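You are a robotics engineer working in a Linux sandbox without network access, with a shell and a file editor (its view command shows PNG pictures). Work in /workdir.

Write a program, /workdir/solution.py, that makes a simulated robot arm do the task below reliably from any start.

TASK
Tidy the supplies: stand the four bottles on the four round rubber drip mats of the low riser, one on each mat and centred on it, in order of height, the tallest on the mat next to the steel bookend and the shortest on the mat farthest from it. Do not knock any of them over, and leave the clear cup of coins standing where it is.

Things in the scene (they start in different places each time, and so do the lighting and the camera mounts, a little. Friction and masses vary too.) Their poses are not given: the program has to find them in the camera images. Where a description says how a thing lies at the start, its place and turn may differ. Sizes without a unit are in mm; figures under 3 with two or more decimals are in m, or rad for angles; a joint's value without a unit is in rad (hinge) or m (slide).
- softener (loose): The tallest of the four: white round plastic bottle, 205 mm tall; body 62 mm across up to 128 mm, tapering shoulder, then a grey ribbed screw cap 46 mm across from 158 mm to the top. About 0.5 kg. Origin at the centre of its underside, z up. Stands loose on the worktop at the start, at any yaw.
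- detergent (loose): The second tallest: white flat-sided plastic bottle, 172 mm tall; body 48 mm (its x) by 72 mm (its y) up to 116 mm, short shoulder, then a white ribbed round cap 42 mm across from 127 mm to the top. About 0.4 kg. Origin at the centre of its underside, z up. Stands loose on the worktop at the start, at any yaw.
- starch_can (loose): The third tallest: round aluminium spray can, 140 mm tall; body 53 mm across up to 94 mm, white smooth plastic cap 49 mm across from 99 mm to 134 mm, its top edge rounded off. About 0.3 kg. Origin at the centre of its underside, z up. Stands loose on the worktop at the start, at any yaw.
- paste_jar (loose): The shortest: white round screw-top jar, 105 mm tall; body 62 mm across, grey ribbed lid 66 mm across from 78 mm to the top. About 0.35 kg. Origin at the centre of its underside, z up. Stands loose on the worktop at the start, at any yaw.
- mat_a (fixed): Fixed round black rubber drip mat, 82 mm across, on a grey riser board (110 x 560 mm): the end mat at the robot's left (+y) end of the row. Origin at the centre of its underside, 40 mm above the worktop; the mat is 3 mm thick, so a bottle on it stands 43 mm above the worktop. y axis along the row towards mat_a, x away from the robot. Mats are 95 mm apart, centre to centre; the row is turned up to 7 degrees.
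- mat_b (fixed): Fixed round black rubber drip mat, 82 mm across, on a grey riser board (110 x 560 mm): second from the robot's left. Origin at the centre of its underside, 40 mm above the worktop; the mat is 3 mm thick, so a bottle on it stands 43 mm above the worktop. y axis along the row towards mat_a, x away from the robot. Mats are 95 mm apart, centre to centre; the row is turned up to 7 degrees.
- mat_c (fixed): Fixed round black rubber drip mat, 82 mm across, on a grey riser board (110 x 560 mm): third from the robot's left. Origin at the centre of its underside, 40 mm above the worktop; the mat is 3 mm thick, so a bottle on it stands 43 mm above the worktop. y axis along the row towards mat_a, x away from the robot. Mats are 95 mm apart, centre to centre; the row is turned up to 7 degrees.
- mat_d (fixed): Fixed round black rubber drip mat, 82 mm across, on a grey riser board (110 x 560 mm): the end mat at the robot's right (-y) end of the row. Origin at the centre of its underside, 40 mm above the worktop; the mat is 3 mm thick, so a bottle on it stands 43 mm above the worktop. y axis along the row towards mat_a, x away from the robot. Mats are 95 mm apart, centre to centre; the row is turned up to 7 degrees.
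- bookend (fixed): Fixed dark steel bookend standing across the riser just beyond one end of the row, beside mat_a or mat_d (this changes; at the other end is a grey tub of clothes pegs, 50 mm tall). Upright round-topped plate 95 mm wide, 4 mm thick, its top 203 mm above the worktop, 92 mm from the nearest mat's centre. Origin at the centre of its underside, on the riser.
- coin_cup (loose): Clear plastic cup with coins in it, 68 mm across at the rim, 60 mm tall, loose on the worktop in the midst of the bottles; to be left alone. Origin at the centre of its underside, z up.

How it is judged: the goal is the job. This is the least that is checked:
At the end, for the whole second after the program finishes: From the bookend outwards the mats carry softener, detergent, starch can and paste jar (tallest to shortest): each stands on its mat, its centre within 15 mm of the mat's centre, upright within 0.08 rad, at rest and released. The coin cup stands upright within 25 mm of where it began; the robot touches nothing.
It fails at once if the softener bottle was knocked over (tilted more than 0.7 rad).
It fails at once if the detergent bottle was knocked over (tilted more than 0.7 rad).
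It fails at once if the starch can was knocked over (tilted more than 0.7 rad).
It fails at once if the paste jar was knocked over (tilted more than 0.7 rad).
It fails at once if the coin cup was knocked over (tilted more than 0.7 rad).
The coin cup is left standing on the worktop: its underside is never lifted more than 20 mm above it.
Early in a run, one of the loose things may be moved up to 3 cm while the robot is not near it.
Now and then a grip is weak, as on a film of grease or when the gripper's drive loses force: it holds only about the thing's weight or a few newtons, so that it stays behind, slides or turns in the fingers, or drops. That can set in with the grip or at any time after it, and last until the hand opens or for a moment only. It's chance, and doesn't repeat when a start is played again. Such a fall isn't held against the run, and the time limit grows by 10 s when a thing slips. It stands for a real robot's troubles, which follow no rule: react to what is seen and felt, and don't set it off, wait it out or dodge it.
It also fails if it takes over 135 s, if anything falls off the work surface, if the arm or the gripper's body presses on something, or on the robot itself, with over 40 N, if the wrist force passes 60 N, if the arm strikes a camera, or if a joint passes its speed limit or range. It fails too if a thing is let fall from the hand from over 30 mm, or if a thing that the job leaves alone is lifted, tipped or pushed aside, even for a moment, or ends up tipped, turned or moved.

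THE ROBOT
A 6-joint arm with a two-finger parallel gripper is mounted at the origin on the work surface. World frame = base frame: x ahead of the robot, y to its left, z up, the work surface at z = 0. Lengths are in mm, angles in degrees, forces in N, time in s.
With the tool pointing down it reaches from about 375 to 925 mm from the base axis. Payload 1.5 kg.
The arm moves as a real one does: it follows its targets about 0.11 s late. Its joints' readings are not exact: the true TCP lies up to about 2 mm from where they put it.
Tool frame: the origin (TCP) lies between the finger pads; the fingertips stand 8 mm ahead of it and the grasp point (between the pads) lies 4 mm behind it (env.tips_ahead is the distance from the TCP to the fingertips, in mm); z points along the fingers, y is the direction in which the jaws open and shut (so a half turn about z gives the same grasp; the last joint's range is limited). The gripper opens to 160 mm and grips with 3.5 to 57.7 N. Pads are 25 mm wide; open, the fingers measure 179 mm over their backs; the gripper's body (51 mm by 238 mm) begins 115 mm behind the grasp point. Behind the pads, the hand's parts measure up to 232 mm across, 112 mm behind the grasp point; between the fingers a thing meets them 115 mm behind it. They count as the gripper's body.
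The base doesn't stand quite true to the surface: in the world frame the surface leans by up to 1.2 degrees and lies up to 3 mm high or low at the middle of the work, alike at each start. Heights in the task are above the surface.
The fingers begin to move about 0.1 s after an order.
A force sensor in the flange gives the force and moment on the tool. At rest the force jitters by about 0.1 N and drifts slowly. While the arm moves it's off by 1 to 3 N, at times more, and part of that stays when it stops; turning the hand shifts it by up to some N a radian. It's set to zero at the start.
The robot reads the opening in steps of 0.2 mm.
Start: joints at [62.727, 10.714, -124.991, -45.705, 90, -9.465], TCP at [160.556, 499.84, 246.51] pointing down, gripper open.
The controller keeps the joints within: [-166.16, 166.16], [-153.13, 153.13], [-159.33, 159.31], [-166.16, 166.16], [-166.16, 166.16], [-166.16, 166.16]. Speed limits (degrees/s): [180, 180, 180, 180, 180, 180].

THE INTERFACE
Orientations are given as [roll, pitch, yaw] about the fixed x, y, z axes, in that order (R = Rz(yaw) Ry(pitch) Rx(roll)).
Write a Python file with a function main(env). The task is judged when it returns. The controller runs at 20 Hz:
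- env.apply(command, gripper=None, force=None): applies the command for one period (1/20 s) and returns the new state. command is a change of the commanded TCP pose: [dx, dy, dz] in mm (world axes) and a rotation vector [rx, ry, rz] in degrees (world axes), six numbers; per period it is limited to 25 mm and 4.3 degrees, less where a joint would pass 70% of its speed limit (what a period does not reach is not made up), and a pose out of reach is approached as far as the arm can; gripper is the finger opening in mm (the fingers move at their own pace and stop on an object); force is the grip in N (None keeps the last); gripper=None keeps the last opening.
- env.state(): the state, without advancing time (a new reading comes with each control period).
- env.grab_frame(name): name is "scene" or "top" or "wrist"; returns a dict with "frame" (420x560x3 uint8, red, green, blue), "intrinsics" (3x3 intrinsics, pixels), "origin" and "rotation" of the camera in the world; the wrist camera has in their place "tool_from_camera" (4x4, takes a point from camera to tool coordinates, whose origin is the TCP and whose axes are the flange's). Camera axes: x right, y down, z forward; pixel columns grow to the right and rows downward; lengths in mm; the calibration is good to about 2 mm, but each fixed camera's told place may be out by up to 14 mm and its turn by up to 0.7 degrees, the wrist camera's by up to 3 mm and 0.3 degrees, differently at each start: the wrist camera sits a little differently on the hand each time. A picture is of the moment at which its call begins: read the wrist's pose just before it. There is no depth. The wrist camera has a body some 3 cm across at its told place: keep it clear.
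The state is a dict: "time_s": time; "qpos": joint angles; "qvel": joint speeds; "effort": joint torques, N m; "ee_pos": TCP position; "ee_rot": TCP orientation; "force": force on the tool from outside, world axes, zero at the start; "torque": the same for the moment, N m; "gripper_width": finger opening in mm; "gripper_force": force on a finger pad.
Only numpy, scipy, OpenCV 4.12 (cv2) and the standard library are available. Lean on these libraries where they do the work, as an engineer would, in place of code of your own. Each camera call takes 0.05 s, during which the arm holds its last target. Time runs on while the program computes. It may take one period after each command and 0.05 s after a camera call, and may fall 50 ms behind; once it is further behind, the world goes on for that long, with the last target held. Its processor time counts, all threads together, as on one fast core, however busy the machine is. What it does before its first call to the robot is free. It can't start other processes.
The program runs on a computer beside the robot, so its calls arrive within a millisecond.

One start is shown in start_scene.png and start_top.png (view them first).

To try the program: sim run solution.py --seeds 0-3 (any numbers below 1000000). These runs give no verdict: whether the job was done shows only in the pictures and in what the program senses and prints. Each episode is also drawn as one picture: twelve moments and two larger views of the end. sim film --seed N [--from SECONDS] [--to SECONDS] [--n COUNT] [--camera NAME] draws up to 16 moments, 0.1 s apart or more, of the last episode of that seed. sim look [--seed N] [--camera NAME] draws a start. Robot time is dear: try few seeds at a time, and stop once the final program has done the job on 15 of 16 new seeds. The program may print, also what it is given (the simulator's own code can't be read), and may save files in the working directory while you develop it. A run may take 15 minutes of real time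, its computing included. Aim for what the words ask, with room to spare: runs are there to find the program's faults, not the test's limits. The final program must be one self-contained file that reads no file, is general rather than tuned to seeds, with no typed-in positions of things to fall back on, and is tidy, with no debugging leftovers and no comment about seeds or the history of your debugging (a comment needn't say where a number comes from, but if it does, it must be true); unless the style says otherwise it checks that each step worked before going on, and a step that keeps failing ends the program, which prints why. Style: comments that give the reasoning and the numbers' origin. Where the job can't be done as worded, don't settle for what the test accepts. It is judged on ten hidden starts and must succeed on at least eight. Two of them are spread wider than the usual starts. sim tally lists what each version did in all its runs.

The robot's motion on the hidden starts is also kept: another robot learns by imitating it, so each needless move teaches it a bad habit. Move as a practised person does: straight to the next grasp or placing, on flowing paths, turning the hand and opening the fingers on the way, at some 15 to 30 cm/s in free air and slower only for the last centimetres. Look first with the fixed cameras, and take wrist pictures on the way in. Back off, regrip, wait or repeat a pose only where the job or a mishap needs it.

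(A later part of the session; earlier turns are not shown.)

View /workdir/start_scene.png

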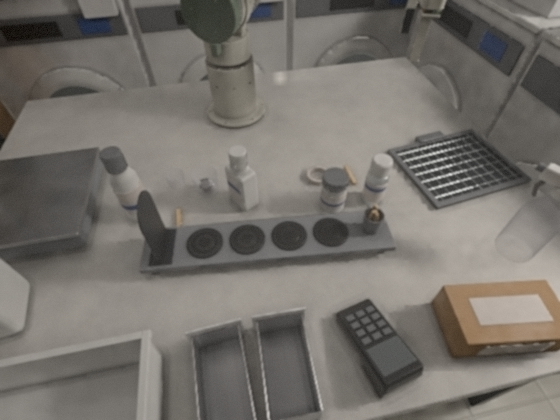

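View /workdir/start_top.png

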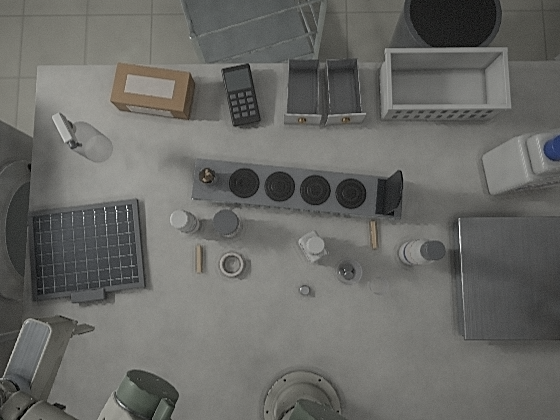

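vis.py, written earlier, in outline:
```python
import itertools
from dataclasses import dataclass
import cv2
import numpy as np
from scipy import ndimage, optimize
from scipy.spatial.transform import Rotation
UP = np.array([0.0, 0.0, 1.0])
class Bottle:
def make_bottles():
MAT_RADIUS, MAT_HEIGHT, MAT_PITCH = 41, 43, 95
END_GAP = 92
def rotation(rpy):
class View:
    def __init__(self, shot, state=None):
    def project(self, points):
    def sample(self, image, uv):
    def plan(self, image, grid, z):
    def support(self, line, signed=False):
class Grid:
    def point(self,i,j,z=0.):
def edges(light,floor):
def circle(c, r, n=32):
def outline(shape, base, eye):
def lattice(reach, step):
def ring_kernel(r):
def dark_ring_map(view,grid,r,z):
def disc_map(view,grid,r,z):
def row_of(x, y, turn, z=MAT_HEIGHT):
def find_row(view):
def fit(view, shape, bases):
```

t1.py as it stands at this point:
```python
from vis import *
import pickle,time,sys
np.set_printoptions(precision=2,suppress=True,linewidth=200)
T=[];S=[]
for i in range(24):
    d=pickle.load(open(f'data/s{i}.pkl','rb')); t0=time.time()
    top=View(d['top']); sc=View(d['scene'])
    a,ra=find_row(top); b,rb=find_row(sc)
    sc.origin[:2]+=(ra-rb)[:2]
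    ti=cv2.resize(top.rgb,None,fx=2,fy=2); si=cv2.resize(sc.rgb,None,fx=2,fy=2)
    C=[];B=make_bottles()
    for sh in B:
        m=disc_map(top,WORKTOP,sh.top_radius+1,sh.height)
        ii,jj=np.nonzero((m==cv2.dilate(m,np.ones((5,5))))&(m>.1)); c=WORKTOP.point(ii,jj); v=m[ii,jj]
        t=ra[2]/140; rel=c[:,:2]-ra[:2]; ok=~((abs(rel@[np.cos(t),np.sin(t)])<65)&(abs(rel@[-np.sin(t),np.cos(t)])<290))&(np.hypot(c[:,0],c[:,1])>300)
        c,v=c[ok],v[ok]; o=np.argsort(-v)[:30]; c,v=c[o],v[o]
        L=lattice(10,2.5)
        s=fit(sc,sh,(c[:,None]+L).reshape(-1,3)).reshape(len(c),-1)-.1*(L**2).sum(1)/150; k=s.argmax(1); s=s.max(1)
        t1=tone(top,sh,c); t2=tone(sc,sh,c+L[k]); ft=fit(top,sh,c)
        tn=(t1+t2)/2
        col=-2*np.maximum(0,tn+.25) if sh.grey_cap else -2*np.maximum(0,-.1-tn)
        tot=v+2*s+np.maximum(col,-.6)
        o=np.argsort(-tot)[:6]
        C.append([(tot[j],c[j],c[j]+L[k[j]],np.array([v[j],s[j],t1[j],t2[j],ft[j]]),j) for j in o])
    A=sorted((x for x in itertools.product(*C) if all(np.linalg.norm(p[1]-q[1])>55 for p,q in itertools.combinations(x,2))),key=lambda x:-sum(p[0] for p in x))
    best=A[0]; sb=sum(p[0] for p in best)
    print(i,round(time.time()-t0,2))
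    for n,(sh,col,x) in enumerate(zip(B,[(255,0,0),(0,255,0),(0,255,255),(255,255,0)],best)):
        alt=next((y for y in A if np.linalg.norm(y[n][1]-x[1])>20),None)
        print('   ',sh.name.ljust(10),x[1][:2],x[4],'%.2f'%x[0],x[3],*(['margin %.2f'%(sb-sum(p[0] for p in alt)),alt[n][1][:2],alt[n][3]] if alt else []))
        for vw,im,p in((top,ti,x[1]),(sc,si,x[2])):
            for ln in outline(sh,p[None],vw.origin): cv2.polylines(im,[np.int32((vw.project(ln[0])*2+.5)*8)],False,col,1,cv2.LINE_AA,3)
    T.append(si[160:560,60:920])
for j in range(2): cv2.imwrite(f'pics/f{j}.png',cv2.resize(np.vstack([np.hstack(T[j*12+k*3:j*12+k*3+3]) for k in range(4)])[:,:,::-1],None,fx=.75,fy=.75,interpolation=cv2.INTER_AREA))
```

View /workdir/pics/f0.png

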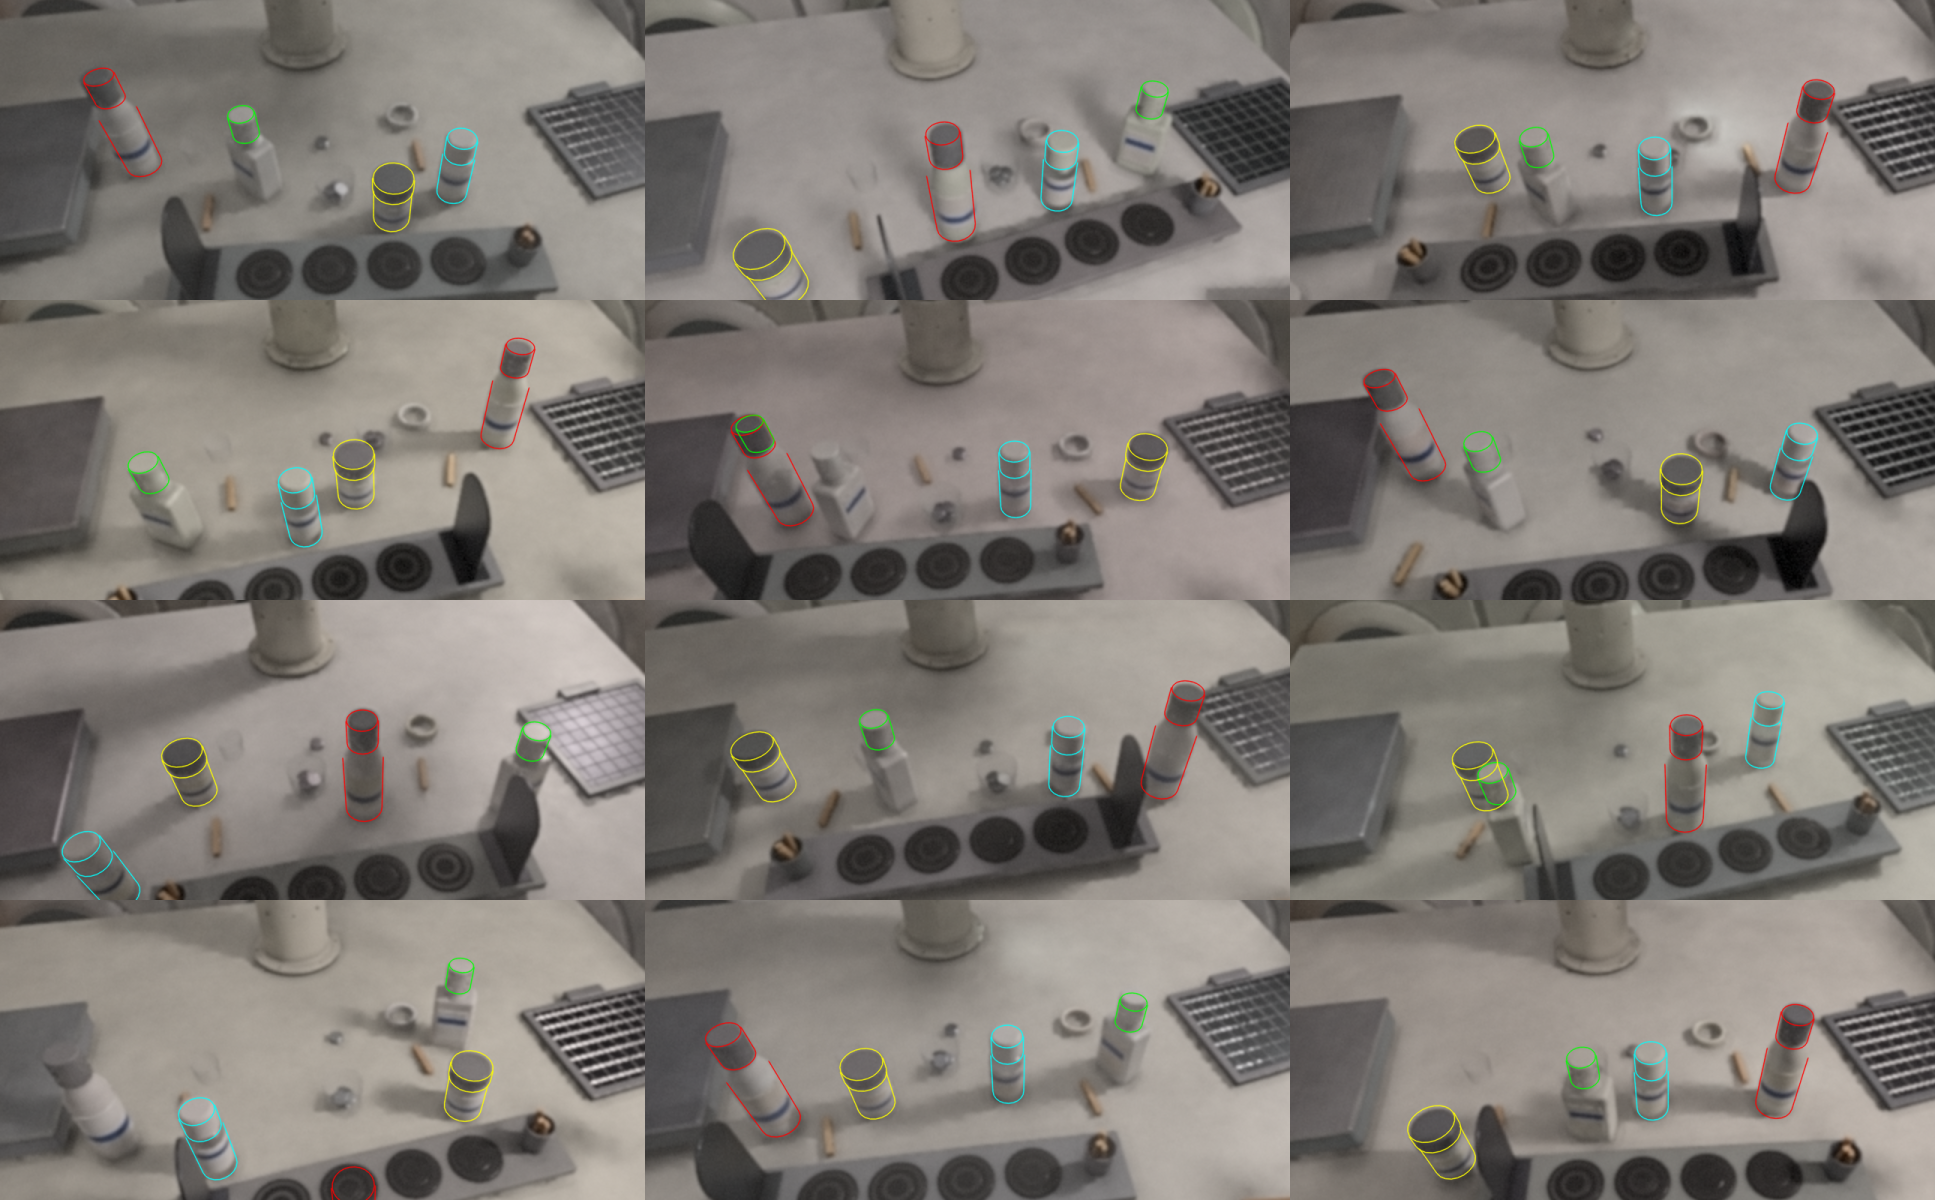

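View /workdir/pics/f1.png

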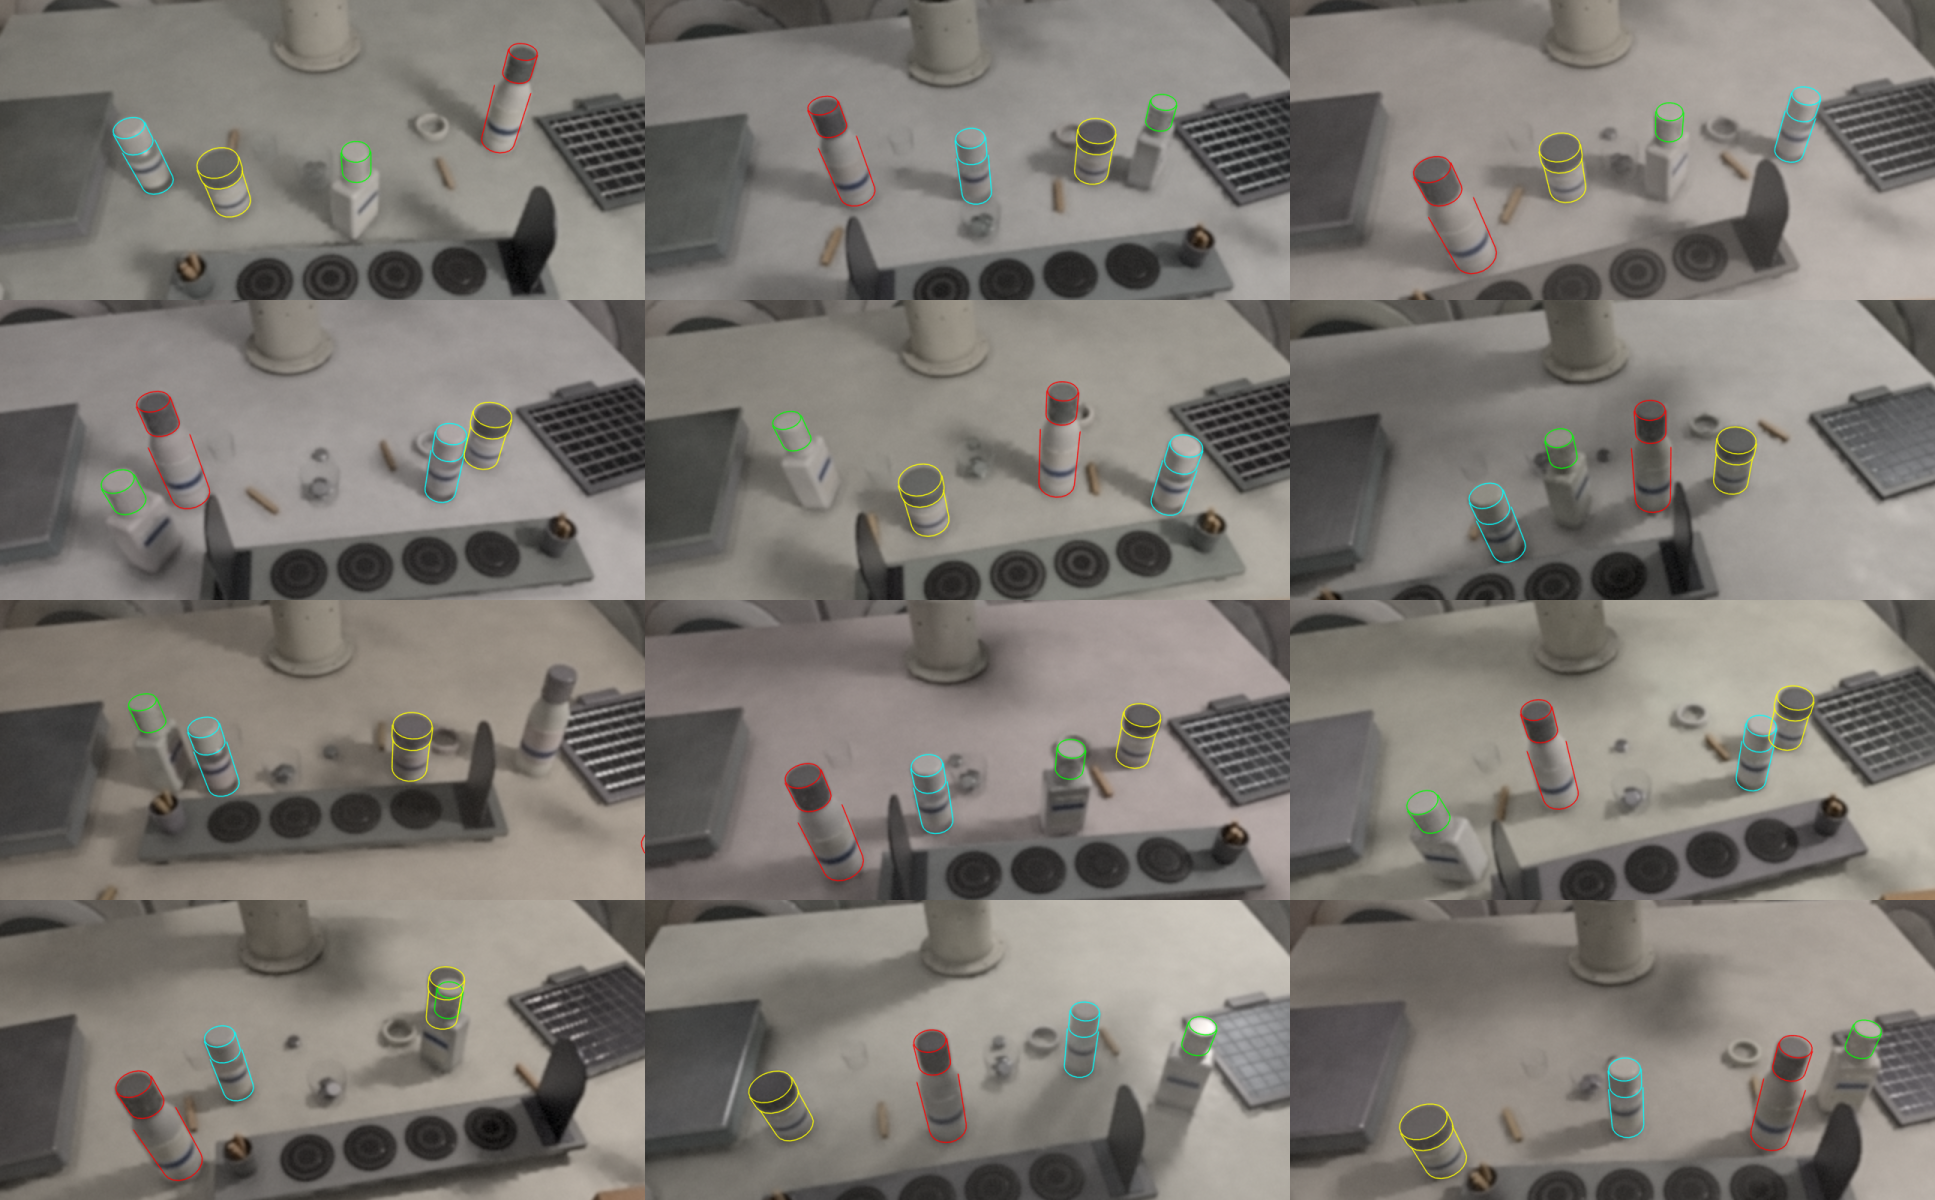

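```bash
cd /workdir; cat > t3.py <<'E'
from vis import *
import pickle
np.set_printoptions(precision=2,suppress=True,linewidth=250)
log,shots=pickle.load(open('data/probe.pkl','rb'))
V=[View(f,s) for s,f in shots]; B=make_bottles()
for sh,p,i in ((B[0],(493,-46),10),(B[0],(493,-46),22),(B[2],(487,147),24),(B[2],(487,147),6),(B[3],(558,-296),14)):
    v=V[i]; b=np.array([*p,0.]); u=(v.origin-b)*[1,1,0]; u/=np.linalg.norm(u); z=np.arange(0,110,1.)
    c=v.sample(v.rgb,v.project(b+u*sh.body[0]+z[:,None]*UP)).astype(int); print(sh.name,z[(c[:,2]-c[:,0])>6])
d=pickle.load(open('data/s6.pkl','rb')); o=[]
for s in (6,9,18,4):
  d=pickle.load(open(f'data/s{s}.pkl','rb')); r=[]
  for n in('top','scene'):
    f=np.log(cv2.GaussianBlur(d[n]['frame'].astype(np.float32),(0,0),.8)+10); b=f[...,2]-f[...,0]; b-=cv2.blur(b,(15,15)); r.append(np.clip(b*1500+60,0,255)[100:340])
  o.append(np.hstack(r))
cv2.imwrite('pics/z.png',np.vstack(o).astype(np.uint8))
E
python3 t3.py
```

View /workdir/pics/z.png

```text
softener [53. 54. 55. 56. 57. 58. 59. 60. 61. 62. 63. 64. 65. 66. 67.]
softener [39. 40. 41. 42. 43. 44. 45. 46. 47. 48. 49. 50. 51. 52. 53. 54. 55. 56. 57. 58. 59. 60.]
starch can [44. 45. 46. 47. 48. 49. 50. 51. 52. 53. 54. 55. 56. 57. 58. 59. 60.]
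starch can []
paste jar [28. 29. 30. 31. 32. 33. 34. 35. 36. 37. 38. 39.]
```

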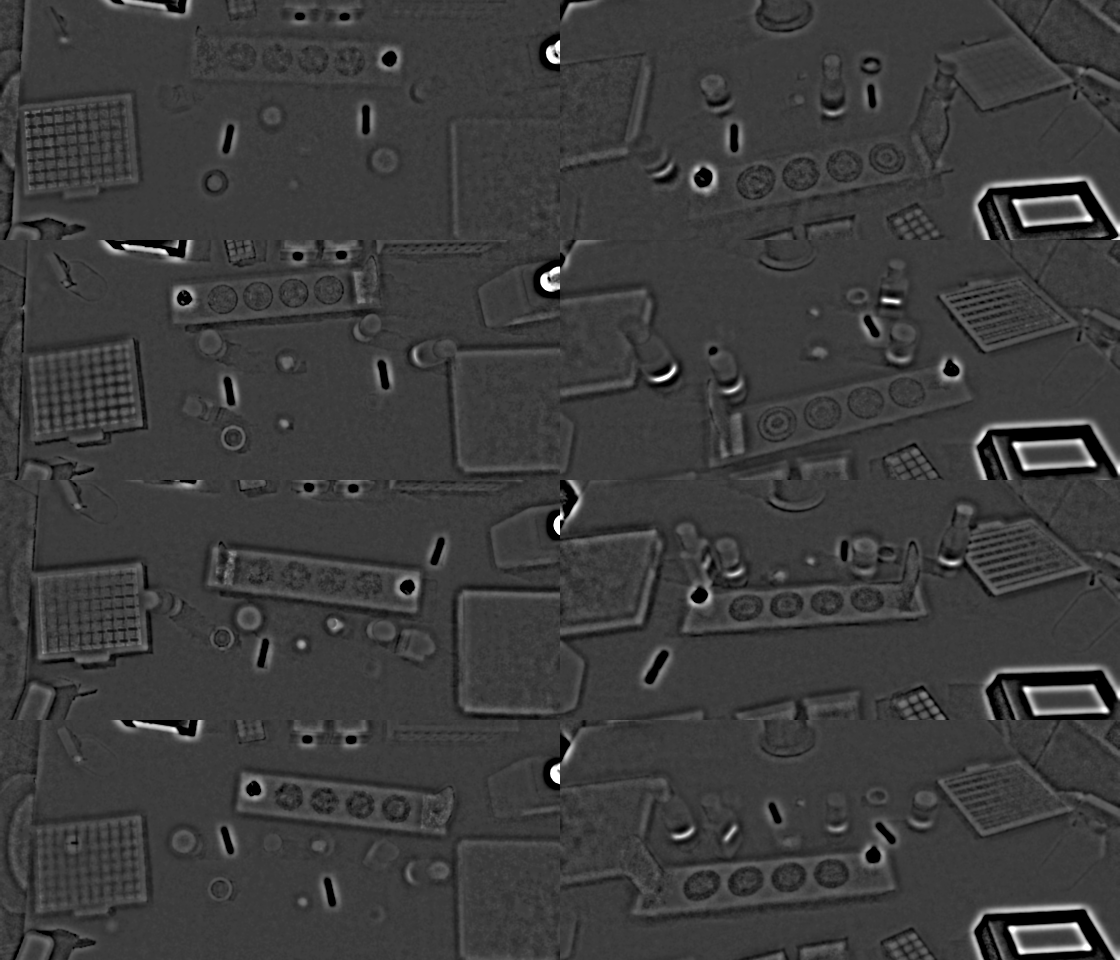

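```bash
cd /workdir; cat >> vis.py <<'E'

def box_outline(base, yaw, eye):
    c, s = np.cos(yaw)[:, None], np.sin(yaw)[:, None]
    cx, cy = np.array([23, -23, -23, 23]), np.array([35, 35, -35, -35])
    corners = base[:, None] + np.stack([c * cx - s * cy, s * cx + c * cy, 0 * c * cx], -1)
    d = (eye - base)[:, None]
    ray = eye - corners
    side = np.arctan2(d[..., 0] * ray[..., 1] - d[..., 1] * ray[..., 0], (d * ray)[..., :2].sum(-1))
    pick = lambda k: corners[np.arange(len(base)), k]
    left, right = pick(side.argmin(1)), pick(side.argmax(1))
    near = pick(np.linalg.norm(ray, axis=-1).argmin(1))
    knots = [left + 116 * UP, left, near, right, right + 116 * UP, near + 116 * UP, left + 116 * UP]
    return np.concatenate([np.linspace(a, b, 7, axis=1) for a, b in zip(knots, knots[1:])], 1)

def fit2(view, b, bases, yaw=None):
    lines = outline(b, bases, view.origin)
    if yaw is not None: lines.append(box_outline(bases, yaw, view.origin))
    s = [view.support(l) for l in lines]
    return sum(a for a, _ in s) / sum(n for _, n in s)

def candidates(top, sc, b, free):
    g = WORKTOP
    m = disc_map(top, g, b.top_radius + 1, b.height)
    m2 = cv2.dilate(disc_map(sc, g, b.top_radius + 1, b.height), np.ones((11, 11)))
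    tot = m + .7 * m2
    ii, jj = np.nonzero((tot == cv2.dilate(tot, np.ones((7, 7)))) & free)
    o = np.argsort(-tot[ii, jj])[:40]; ii, jj = ii[o], jj[o]
    c, v = g.point(ii, jj), m[ii, jj]
    def refine(view, c, L):
        s = fit2(view, b, (c[:, None] + L).reshape(-1, 3)).reshape(len(c), -1) - (L ** 2).sum(1) / 2000
        return c + L[s.argmax(1)], s.max(1)
    c, ft = refine(top, c, lattice(2, 2))
    c2, fs = refine(sc, c, lattice(12, 3))
    c2, fs2 = refine(sc, c2, lattice(1.5, 1.5)); fs = fs2 - ((c2 - c) ** 2).sum(1) / 2000
    if b.body is None:
        yaw = np.tile(np.radians(np.arange(0, 180, 7.5)), len(c))
        f1 = fit2(top, b, np.repeat(c, 24, 0), yaw).reshape(len(c), -1); f2 = fit2(sc, b, np.repeat(c2, 24, 0), yaw).reshape(len(c), -1)
        k = (f1 + 2 * f2).argmax(1); a = np.arange(len(c))
        ft, fs = f1[a, k], f2[a, k] - ((c2 - c) ** 2).sum(1) / 2000
    t1, t2 = tone(top, b, c), tone(sc, b, c2)
    if b.grey_cap: col = -2 * np.clip(t1 + .15, 0, .3)
    else: col = -2 * np.clip(-.15 - t1, 0, .3) - 2 * np.clip(-.2 - t2, 0, .2)
    tot = v + ft + 2 * fs + col
    return [(tot[j], c[j], c2[j], np.array([v[j], ft[j], fs[j], t1[j], t2[j]]), j) for j in np.argsort(-tot)[:6]]
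E
python3 - <<'E'
s=open('t1.py').read()
a=s.index("    for sh in B:\n"); b=s.index("    A=sorted")
s=s[:a]+'''    P=WORKTOP.point(*np.indices(WORKTOP.shape)); t=ra[2]/140; rel=P[...,:2]-ra[:2]
    free=~((abs(rel@[np.cos(t),np.sin(t)])<65)&(abs(rel@[-np.sin(t),np.cos(t)])<290))&(np.hypot(P[...,0],P[...,1])>300)&(rel@[np.cos(t),np.sin(t)]<60)
    C=[candidates(top,sc,b,free) for b in B]
'''+s[b:]
open('t1.py','w').write(s)
E
python3 t1.py
```

```text
0 1.64
    softener   [ 324. -328.] 0 1.68 [ 0.09  0.47  0.56 -0.29 -0.2 ] margin 0.36 [310. 152.] [ 0.17  0.73  0.21 -0.31 -0.02]
    detergent  [ 420. -116.] 0 1.93 [0.49 0.52 0.46 0.11 0.21] margin 0.98 [ 388. -312.] [ 0.25  0.27  0.21  0.02 -0.06]
    starch can [500. 212.] 0 2.10 [0.57 0.46 0.53 0.04 0.03] margin 1.21 [ 362. -136.] [0.11 0.1  0.34 0.   0.2 ]
    paste jar  [532.  94.] 0 2.41 [ 0.47  0.56  0.69 -0.38 -0.37] margin 1.59 [ 434. -226.] [ 0.2   0.26  0.17 -0.18  0.03]
1 1.49
    softener   [490.  -8.] 0 2.11 [ 0.35  0.55  0.61 -0.33 -0.36] margin 1.31 [410. -14.] [ 0.25  0.16  0.2  -0.27 -0.01]
    detergent  [430. 332.] 1 1.33 [0.4  0.38 0.28 0.03 0.07] margin 0.28 [338.  66.] [ 0.28  0.29  0.24  0.05 -0.01]
    starch can [478. 166.] 0 1.99 [0.59 0.73 0.33 0.13 0.07] margin 0.67 [468.  68.] [ 0.18  0.2   0.29  0.14 -0.03]
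    paste jar  [ 542. -270.] 0 2.51 [ 0.56  0.58  0.68 -0.45 -0.43] margin 1.56 [348. 300.] [ 0.25  0.25  0.22 -0.32 -0.02]
2 1.44
    softener   [500. 292.] 0 2.37 [ 0.44  0.68  0.62 -0.51 -0.52] margin 1.91 [584. 224.] [ 0.11  0.16  0.27  0.03 -0.45]
    detergent  [ 482. -130.] 1 1.42 [0.37 0.26 0.39 0.1  0.05] margin 0.46 [678. 490.] [ 0.2   0.14  0.31 -0.11 -0.02]
    starch can [506.  42.] 0 2.25 [0.56 0.67 0.51 0.08 0.03] margin 0.82 [668. 502.] [ 0.25  0.13  0.32 -0.1   0.02]
    paste jar  [ 396. -242.] 0 2.82 [ 0.65  0.8   0.69 -0.48 -0.45] margin 1.98 [672. 310.] [ 0.35  0.44  0.02 -0.21  0.  ]
3 1.38
    softener   [388. 314.] 0 2.11 [ 0.33  0.71  0.54 -0.33 -0.27] margin 1.59 [ 696. -474.] [ 0.17  0.22  0.11 -0.1   0.06]
    detergent  [ 494. -278.] 0 1.59 [0.45 0.5  0.32 0.12 0.09] margin 0.75 [668. 476.] [ 0.15  0.14  0.27 -0.11 -0.12]
    starch can [534. -74.] 0 2.19 [0.58 0.62 0.5  0.15 0.09] margin 1.19 [ 498. -290.] [ 0.43  0.44  0.18  0.12 -0.26]
    paste jar  [476.  18.] 0 2.49 [ 0.64  0.83  0.51 -0.37 -0.36] margin 1.57 [704. 318.] [ 0.19  0.45  0.14 -0.21  0.01]
4 1.48
    softener   [ 394. -290.] 0 2.21 [ 0.42  0.61  0.59 -0.43 -0.4 ] margin 1.20 [ 534. -440.] [ 0.38  0.27  0.18 -0.32 -0.12]
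    detergent  [ 438. -186.] 0 1.48 [0.37 0.37 0.37 0.08 0.06] margin 0.37 [ 458. -320.] [ 0.28  0.27  0.28  0.16 -0.05]
    starch can [462.  88.] 0 1.75 [0.44 0.44 0.43 0.03 0.04] margin 0.56 [ 458. -322.] [0.31 0.33 0.27 0.14 0.09]
    paste jar  [466. 302.] 0 2.60 [ 0.59  0.77  0.62 -0.51 -0.48] margin 1.63 [452.  32.] [ 0.09  0.31  0.28 -0.23  0.03]
5 1.28
    softener   [ 326. -334.] 0 1.84 [ 0.25  0.66  0.46 -0.4  -0.39] margin 1.15 [ 402. -294.] [ 0.16  0.22  0.27 -0.04  0.03]
    detergent  [ 456. -192.] 1 1.44 [0.31 0.46 0.33 0.02 0.04] margin 0.51 [522.  28.] [0.17 0.23 0.27 0.02 0.02]
    starch can [498. 288.] 0 2.09 [0.56 0.54 0.5  0.03 0.08] margin 1.05 [ 462. -200.] [ 0.27  0.3   0.34  0.02 -0.03]
    paste jar  [508.  90.] 0 2.42 [ 0.43  0.66  0.66 -0.44 -0.47] margin 1.62 [444. 146.] [ 0.23  0.34  0.29  0.02 -0.27]
6 1.29
    softener   [480.  60.] 0 2.76 [ 0.55  0.74  0.73 -0.44 -0.58] margin 1.66 [526.  54.] [ 0.22  0.18  0.47 -0.03 -0.84]
    detergent  [524. 312.] 0 1.60 [ 0.37  0.31  0.46 -0.    0.07] margin 0.83 [ 642. -504.] [0.21 0.32 0.12 0.09 0.  ]
    starch can [ 562. -336.] 0 1.86 [0.5  0.49 0.43 0.03 0.04] margin 0.96 [502. 116.] [ 0.08  0.09  0.37 -0.08 -0.09]
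    paste jar  [ 384. -220.] 0 2.88 [ 0.69  0.78  0.7  -0.48 -0.55] margin 2.23 [ 652. -534.] [ 0.15  0.45  0.25  0.07 -0.03]
7 1.39
    softener   [514. 292.] 1 2.14 [ 0.28  0.68  0.59 -0.53 -0.45] margin 1.45 [ 424. -248.] [ 0.23  0.35  0.06 -0.17  0.02]
    detergent  [ 422. -140.] 0 1.71 [0.45 0.38 0.44 0.06 0.11] margin 0.85 [466. 138.] [ 0.59  0.28  0.2   0.01 -0.04]
    starch can [468. 138.] 0 1.72 [ 0.59  0.54  0.29  0.01 -0.02] margin 0.57 [ 342. -160.] [ 0.24  0.38  0.26 -0.   -0.11]
    paste jar  [ 352. -342.] 0 2.47 [ 0.55  0.69  0.61 -0.46 -0.35] margin 1.56 [486.  74.] [ 0.05  0.33  0.26 -0.2   0.06]
8 1.38
    softener   [498.  80.] 0 2.51 [ 0.53  0.68  0.65 -0.36 -0.34] margin 1.28 [402.  92.] [ 0.26  0.52  0.23 -0.2  -0.05]
    detergent  [ 504. -192.] 0 1.94 [0.38 0.51 0.53 0.05 0.11] margin 0.91 [410.  92.] [ 0.2   0.49  0.2  -0.18 -0.01]
    starch can [378. 258.] 2 1.83 [ 0.36  0.46  0.51 -0.02 -0.02] margin 0.40 [410.  92.] [ 0.18  0.5   0.53 -0.18 -0.32]
    paste jar  [ 382. -252.] 0 2.41 [ 0.61  0.81  0.49 -0.34 -0.26] margin 1.12 [410.  98.] [ 0.17  0.51  0.3  -0.17 -0.54]
9 1.4
    softener   [ 496. -324.] 1 1.80 [ 0.15  0.55  0.55 -0.28 -0.27] margin 0.88 [472. 120.] [ 0.28  0.52  0.06 -0.33  0.01]
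    detergent  [372. 266.] 0 1.68 [ 0.32  0.38  0.49 -0.01  0.04] margin 0.73 [680. 508.] [ 0.2   0.24  0.25 -0.07  0.03]
    starch can [ 570. -170.] 0 2.17 [0.51 0.61 0.53 0.07 0.05] margin 1.30 [372. 272.] [ 0.32  0.42  0.21 -0.01 -0.24]
    paste jar  [538. 232.] 0 2.26 [ 0.52  0.59  0.57 -0.34 -0.34] margin 1.11 [486. 120.] [ 0.31  0.55  0.14 -0.31  0.01]
10 1.18
    softener   [ 468. -308.] 1 1.89 [ 0.19  0.49  0.61 -0.36 -0.23] margin 1.37 [ 518. -392.] [ 0.27  0.22  0.21  0.04 -0.03]
    detergent  [472. 260.] 1 1.58 [ 0.37  0.37  0.42  0.04 -0.16] margin 0.61 [ 556. -456.] [ 0.28  0.29  0.24  0.11 -0.23]
    starch can [480.  62.] 0 2.18 [0.61 0.66 0.46 0.07 0.07] margin 1.06 [652. 506.] [ 0.25  0.15  0.3  -0.12  0.03]
    paste jar  [ 464. -158.] 0 2.85 [ 0.66  0.8   0.7  -0.37 -0.3 ] margin 1.60 [ 618. -408.] [ 0.15  0.3   0.4  -0.16  0.15]
11 1.13
    softener   [488. 260.] 0 2.47 [ 0.41  0.7   0.68 -0.55 -0.49] margin 1.60 [528. 236.] [ 0.19  0.17  0.38 -0.03 -0.93]
    detergent  [492. -46.] 0 1.56 [0.37 0.54 0.32 0.14 0.02] margin 0.74 [ 492. -142.] [0.24 0.1  0.24 0.14 0.01]
    starch can [468.  50.] 0 1.98 [0.51 0.57 0.45 0.02 0.01] margin 0.97 [632. 508.] [ 0.19  0.17  0.3  -0.08  0.  ]
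    paste jar  [ 526. -270.] 0 2.51 [ 0.49  0.74  0.64 -0.57 -0.49] margin 1.60 [388. 160.] [ 0.25  0.32  0.35  0.03 -0.18]
12 1.25
    softener   [368. 330.] 1 2.09 [ 0.25  0.5   0.67 -0.44 -0.36] margin 1.17 [ 510. -244.] [ 0.25  0.19  0.24 -0.25 -0.05]
    detergent  [516.  30.] 0 1.68 [0.3  0.48 0.45 0.25 0.13] margin 0.69 [ 374. -298.] [ 0.49  0.48  0.42  0.13 -0.1 ]
    starch can [ 374. -308.] 0 2.30 [0.45 0.66 0.59 0.13 0.14] margin 0.69 [520.  26.] [ 0.3   0.46  0.36  0.24 -0.09]
    paste jar  [ 440. -176.] 0 2.40 [ 0.59  0.68  0.57 -0.43 -0.3 ] margin 1.65 [488. 130.] [ 0.13  0.42  0.1  -0.28 -0.  ]
13 1.25
    softener   [ 396. -202.] 0 2.44 [ 0.45  0.68  0.65 -0.43 -0.36] margin 1.50 [380. 136.] [ 0.27  0.54  0.06 -0.33 -0.01]
    detergent  [464. 326.] 1 1.57 [0.31 0.48 0.39 0.03 0.06] margin 0.76 [302. -94.] [ 0.25  0.33  0.12 -0.01 -0.  ]
    starch can [438.  12.] 0 2.25 [0.62 0.68 0.47 0.03 0.05] margin 1.34 [418. 362.] [0.1  0.14 0.31 0.01 0.06]
    paste jar  [434. 230.] 0 2.32 [ 0.39  0.59  0.67 -0.45 -0.49] margin 1.22 [ 356. -270.] [ 0.26  0.31  0.27 -0.23  0.01]
14 1.25
    softener   [ 544. -216.] 0 1.85 [ 0.28  0.44  0.57 -0.4  -0.4 ] margin 0.89 [ 496. -250.] [ 0.17  0.19  0.3  -0.29  0.01]
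    detergent  [466.  98.] 0 1.41 [0.31 0.25 0.43 0.06 0.04] margin 0.53 [460. -12.] [0.17 0.32 0.2  0.03 0.02]
    starch can [428. 340.] 0 1.86 [0.48 0.46 0.46 0.04 0.04] margin 0.97 [646. 514.] [ 0.17  0.2   0.26 -0.12  0.04]
    paste jar  [436. -76.] 0 2.65 [ 0.58  0.72  0.68 -0.45 -0.35] margin 1.61 [534.  58.] [ 0.26  0.5   0.14 -0.34 -0.29]
15 1.28
    softener   [ 398. -216.] 0 2.43 [ 0.45  0.65  0.67 -0.41 -0.45] margin 1.38 [ 344. -226.] [ 0.16  0.22  0.34 -0.28 -0.01]
    detergent  [ 512. -262.] 0 1.84 [0.51 0.31 0.51 0.04 0.13] margin 0.94 [428. 226.] [ 0.19  0.3   0.21 -0.   -0.01]
    starch can [484. 210.] 0 1.91 [0.42 0.5  0.49 0.03 0.06] margin 0.71 [438. 228.] [ 0.17  0.28  0.37 -0.    0.03]
    paste jar  [426. 308.] 0 2.66 [ 0.59  0.7   0.68 -0.42 -0.44] margin 1.63 [ 584. -234.] [ 0.15  0.32  0.39 -0.04 -0.43]
16 1.29
    softener   [448. 134.] 0 2.28 [ 0.43  0.57  0.64 -0.35 -0.32] margin 1.62 [ 666. -290.] [ 0.25  0.2   0.11 -0.35 -0.01]
    detergent  [ 378. -272.] 0 1.81 [0.44 0.47 0.45 0.1  0.09] margin 0.96 [ 384. -312.] [0.14 0.04 0.33 0.04 0.  ]
    starch can [536. 306.] 0 2.37 [0.62 0.61 0.57 0.12 0.13] margin 1.44 [692. 530.] [ 0.15  0.26  0.26 -0.11 -0.02]
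    paste jar  [484. -96.] 0 2.32 [ 0.52  0.58  0.61 -0.33 -0.33] margin 1.47 [ 332. -318.] [ 0.16  0.35  0.17 -0.29 -0.04]
17 1.27
    softener   [444.  70.] 0 2.67 [ 0.56  0.79  0.66 -0.38 -0.38] margin 1.76 [458. 120.] [ 0.2   0.39  0.15 -0.41 -0.13]
    detergent  [436. -66.] 0 1.96 [0.38 0.55 0.52 0.08 0.11] margin 0.93 [500.  42.] [ 0.22  0.27  0.47  0.07 -0.41]
    starch can [ 490. -176.] 0 2.10 [0.55 0.69 0.43 0.07 0.09] margin 1.19 [374.  96.] [ 0.09  0.2   0.49 -0.02 -0.38]
    paste jar  [434. 218.] 0 2.88 [ 0.58  0.74  0.78 -0.44 -0.5 ] margin 1.53 [464. 124.] [ 0.18  0.46  0.35 -0.4   0.02]
18 1.38
    softener   [446. 368.] 3 1.96 [ 0.1   0.61  0.63 -0.27 -0.27] margin 1.26 [512. 288.] [ 0.16  0.25  0.15 -0.18 -0.22]
    detergent  [ 354. -262.] 0 1.47 [0.3  0.45 0.36 0.07 0.08] margin 0.41 [350. 134.] [0.34 0.52 0.09 0.02 0.02]
    starch can [ 388. -178.] 0 2.18 [0.4  0.69 0.54 0.07 0.05] margin 1.21 [ 352. -272.] [ 0.29  0.42  0.17  0.07 -0.15]
    paste jar  [410. 146.] 0 2.32 [ 0.49  0.66  0.58 -0.21 -0.33] margin 1.27 [ 312. -320.] [ 0.18  0.3   0.28 -0.27 -0.1 ]
19 1.25
    softener   [ 556. -206.] 0 2.20 [ 0.34  0.63  0.62 -0.45 -0.44] margin 1.30 [366. 194.] [ 0.21  0.6   0.04 -0.25  0.  ]
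    detergent  [538. 154.] 0 1.87 [0.42 0.29 0.58 0.06 0.05] margin 0.93 [448. 250.] [ 0.26  0.32  0.18 -0.   -0.  ]
    starch can [494. -52.] 0 2.26 [0.55 0.61 0.55 0.1  0.09] margin 1.31 [368. 204.] [ 0.24  0.71  0.13 -0.27 -0.02]
    paste jar  [406. 320.] 0 2.85 [ 0.67  0.7   0.74 -0.38 -0.48] margin 2.06 [ 548. -282.] [ 0.14  0.23  0.21 -0.27  0.07]
20 1.32
    softener   [ 438. -106.] 0 2.72 [ 0.57  0.81  0.67 -0.45 -0.44] margin 2.00 [ 332. -176.] [ 0.34  0.31  0.16 -0.02 -0.09]
    detergent  [ 540. -272.] 0 1.53 [0.49 0.45 0.29 0.13 0.05] margin 0.59 [ 532. -312.] [ 0.21  0.24  0.25 -0.15  0.01]
    starch can [484. 240.] 0 1.77 [0.48 0.5  0.39 0.02 0.01] margin 0.59 [ 544. -284.] [ 0.47  0.39  0.36  0.13 -0.34]
    paste jar  [404. 340.] 0 2.40 [ 0.59  0.73  0.54 -0.48 -0.48] margin 1.60 [ 532. -344.] [ 0.2   0.21  0.2  -0.15  0.02]
21 1.26
    softener   [ 542. -234.] 0 2.45 [ 0.36  0.64  0.72 -0.5  -0.47] margin 1.62 [ 332. -146.] [ 0.32  0.38  0.18 -0.04 -0.12]
    detergent  [440. 240.] 0 1.65 [ 0.29  0.4   0.48 -0.05 -0.07] margin 0.84 [682. 500.] [ 0.2   0.14  0.24 -0.13  0.06]
    starch can [ 408. -128.] 0 1.94 [ 0.48  0.67  0.4  -0.04 -0.02] margin 1.12 [ 330. -164.] [ 0.3   0.38  0.07 -0.04  0.02]
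    paste jar  [340. 280.] 0 2.28 [ 0.57  0.64  0.54 -0.41 -0.32] margin 1.25 [714. 392.] [ 0.25  0.37  0.2  -0.25  0.04]
22 1.39
    softener   [502. -74.] 0 2.86 [ 0.51  0.79  0.78 -0.48 -0.58] margin 1.98 [548. 226.] [ 0.1   0.13  0.32 -0.35 -0.02]
    detergent  [502. 332.] 0 1.73 [0.37 0.11 0.63 0.02 0.22] margin 0.57 [454. 160.] [ 0.12  0.22  0.41 -0.12 -0.17]
    starch can [394. 178.] 0 2.10 [ 0.44  0.54  0.56 -0.07 -0.17] margin 0.99 [ 642. -524.] [0.18 0.33 0.3  0.06 0.09]
    paste jar  [ 454. -334.] 0 2.62 [ 0.5   0.68  0.72 -0.56 -0.47] margin 1.77 [576. 254.] [-0.01  0.19  0.33 -0.33 -0.46]
23 1.31
    softener   [546. 212.] 0 2.32 [ 0.41  0.69  0.6  -0.32 -0.31] margin 1.01 [354. 198.] [ 0.15  0.8   0.18 -0.24 -0.04]
    detergent  [484. 356.] 4 1.41 [0.2  0.18 0.52 0.11 0.08] margin 0.52 [696. 518.] [ 0.31  0.2   0.19 -0.12 -0.01]
    starch can [484. -16.] 0 2.25 [0.58 0.59 0.54 0.11 0.13] margin 0.98 [708. 532.] [ 0.23  0.35  0.21 -0.12 -0.01]
    paste jar  [ 522. -302.] 0 2.42 [ 0.54  0.58  0.65 -0.37 -0.31] margin 1.56 [736. 370.] [ 0.19  0.47  0.09 -0.34  0.02]
```

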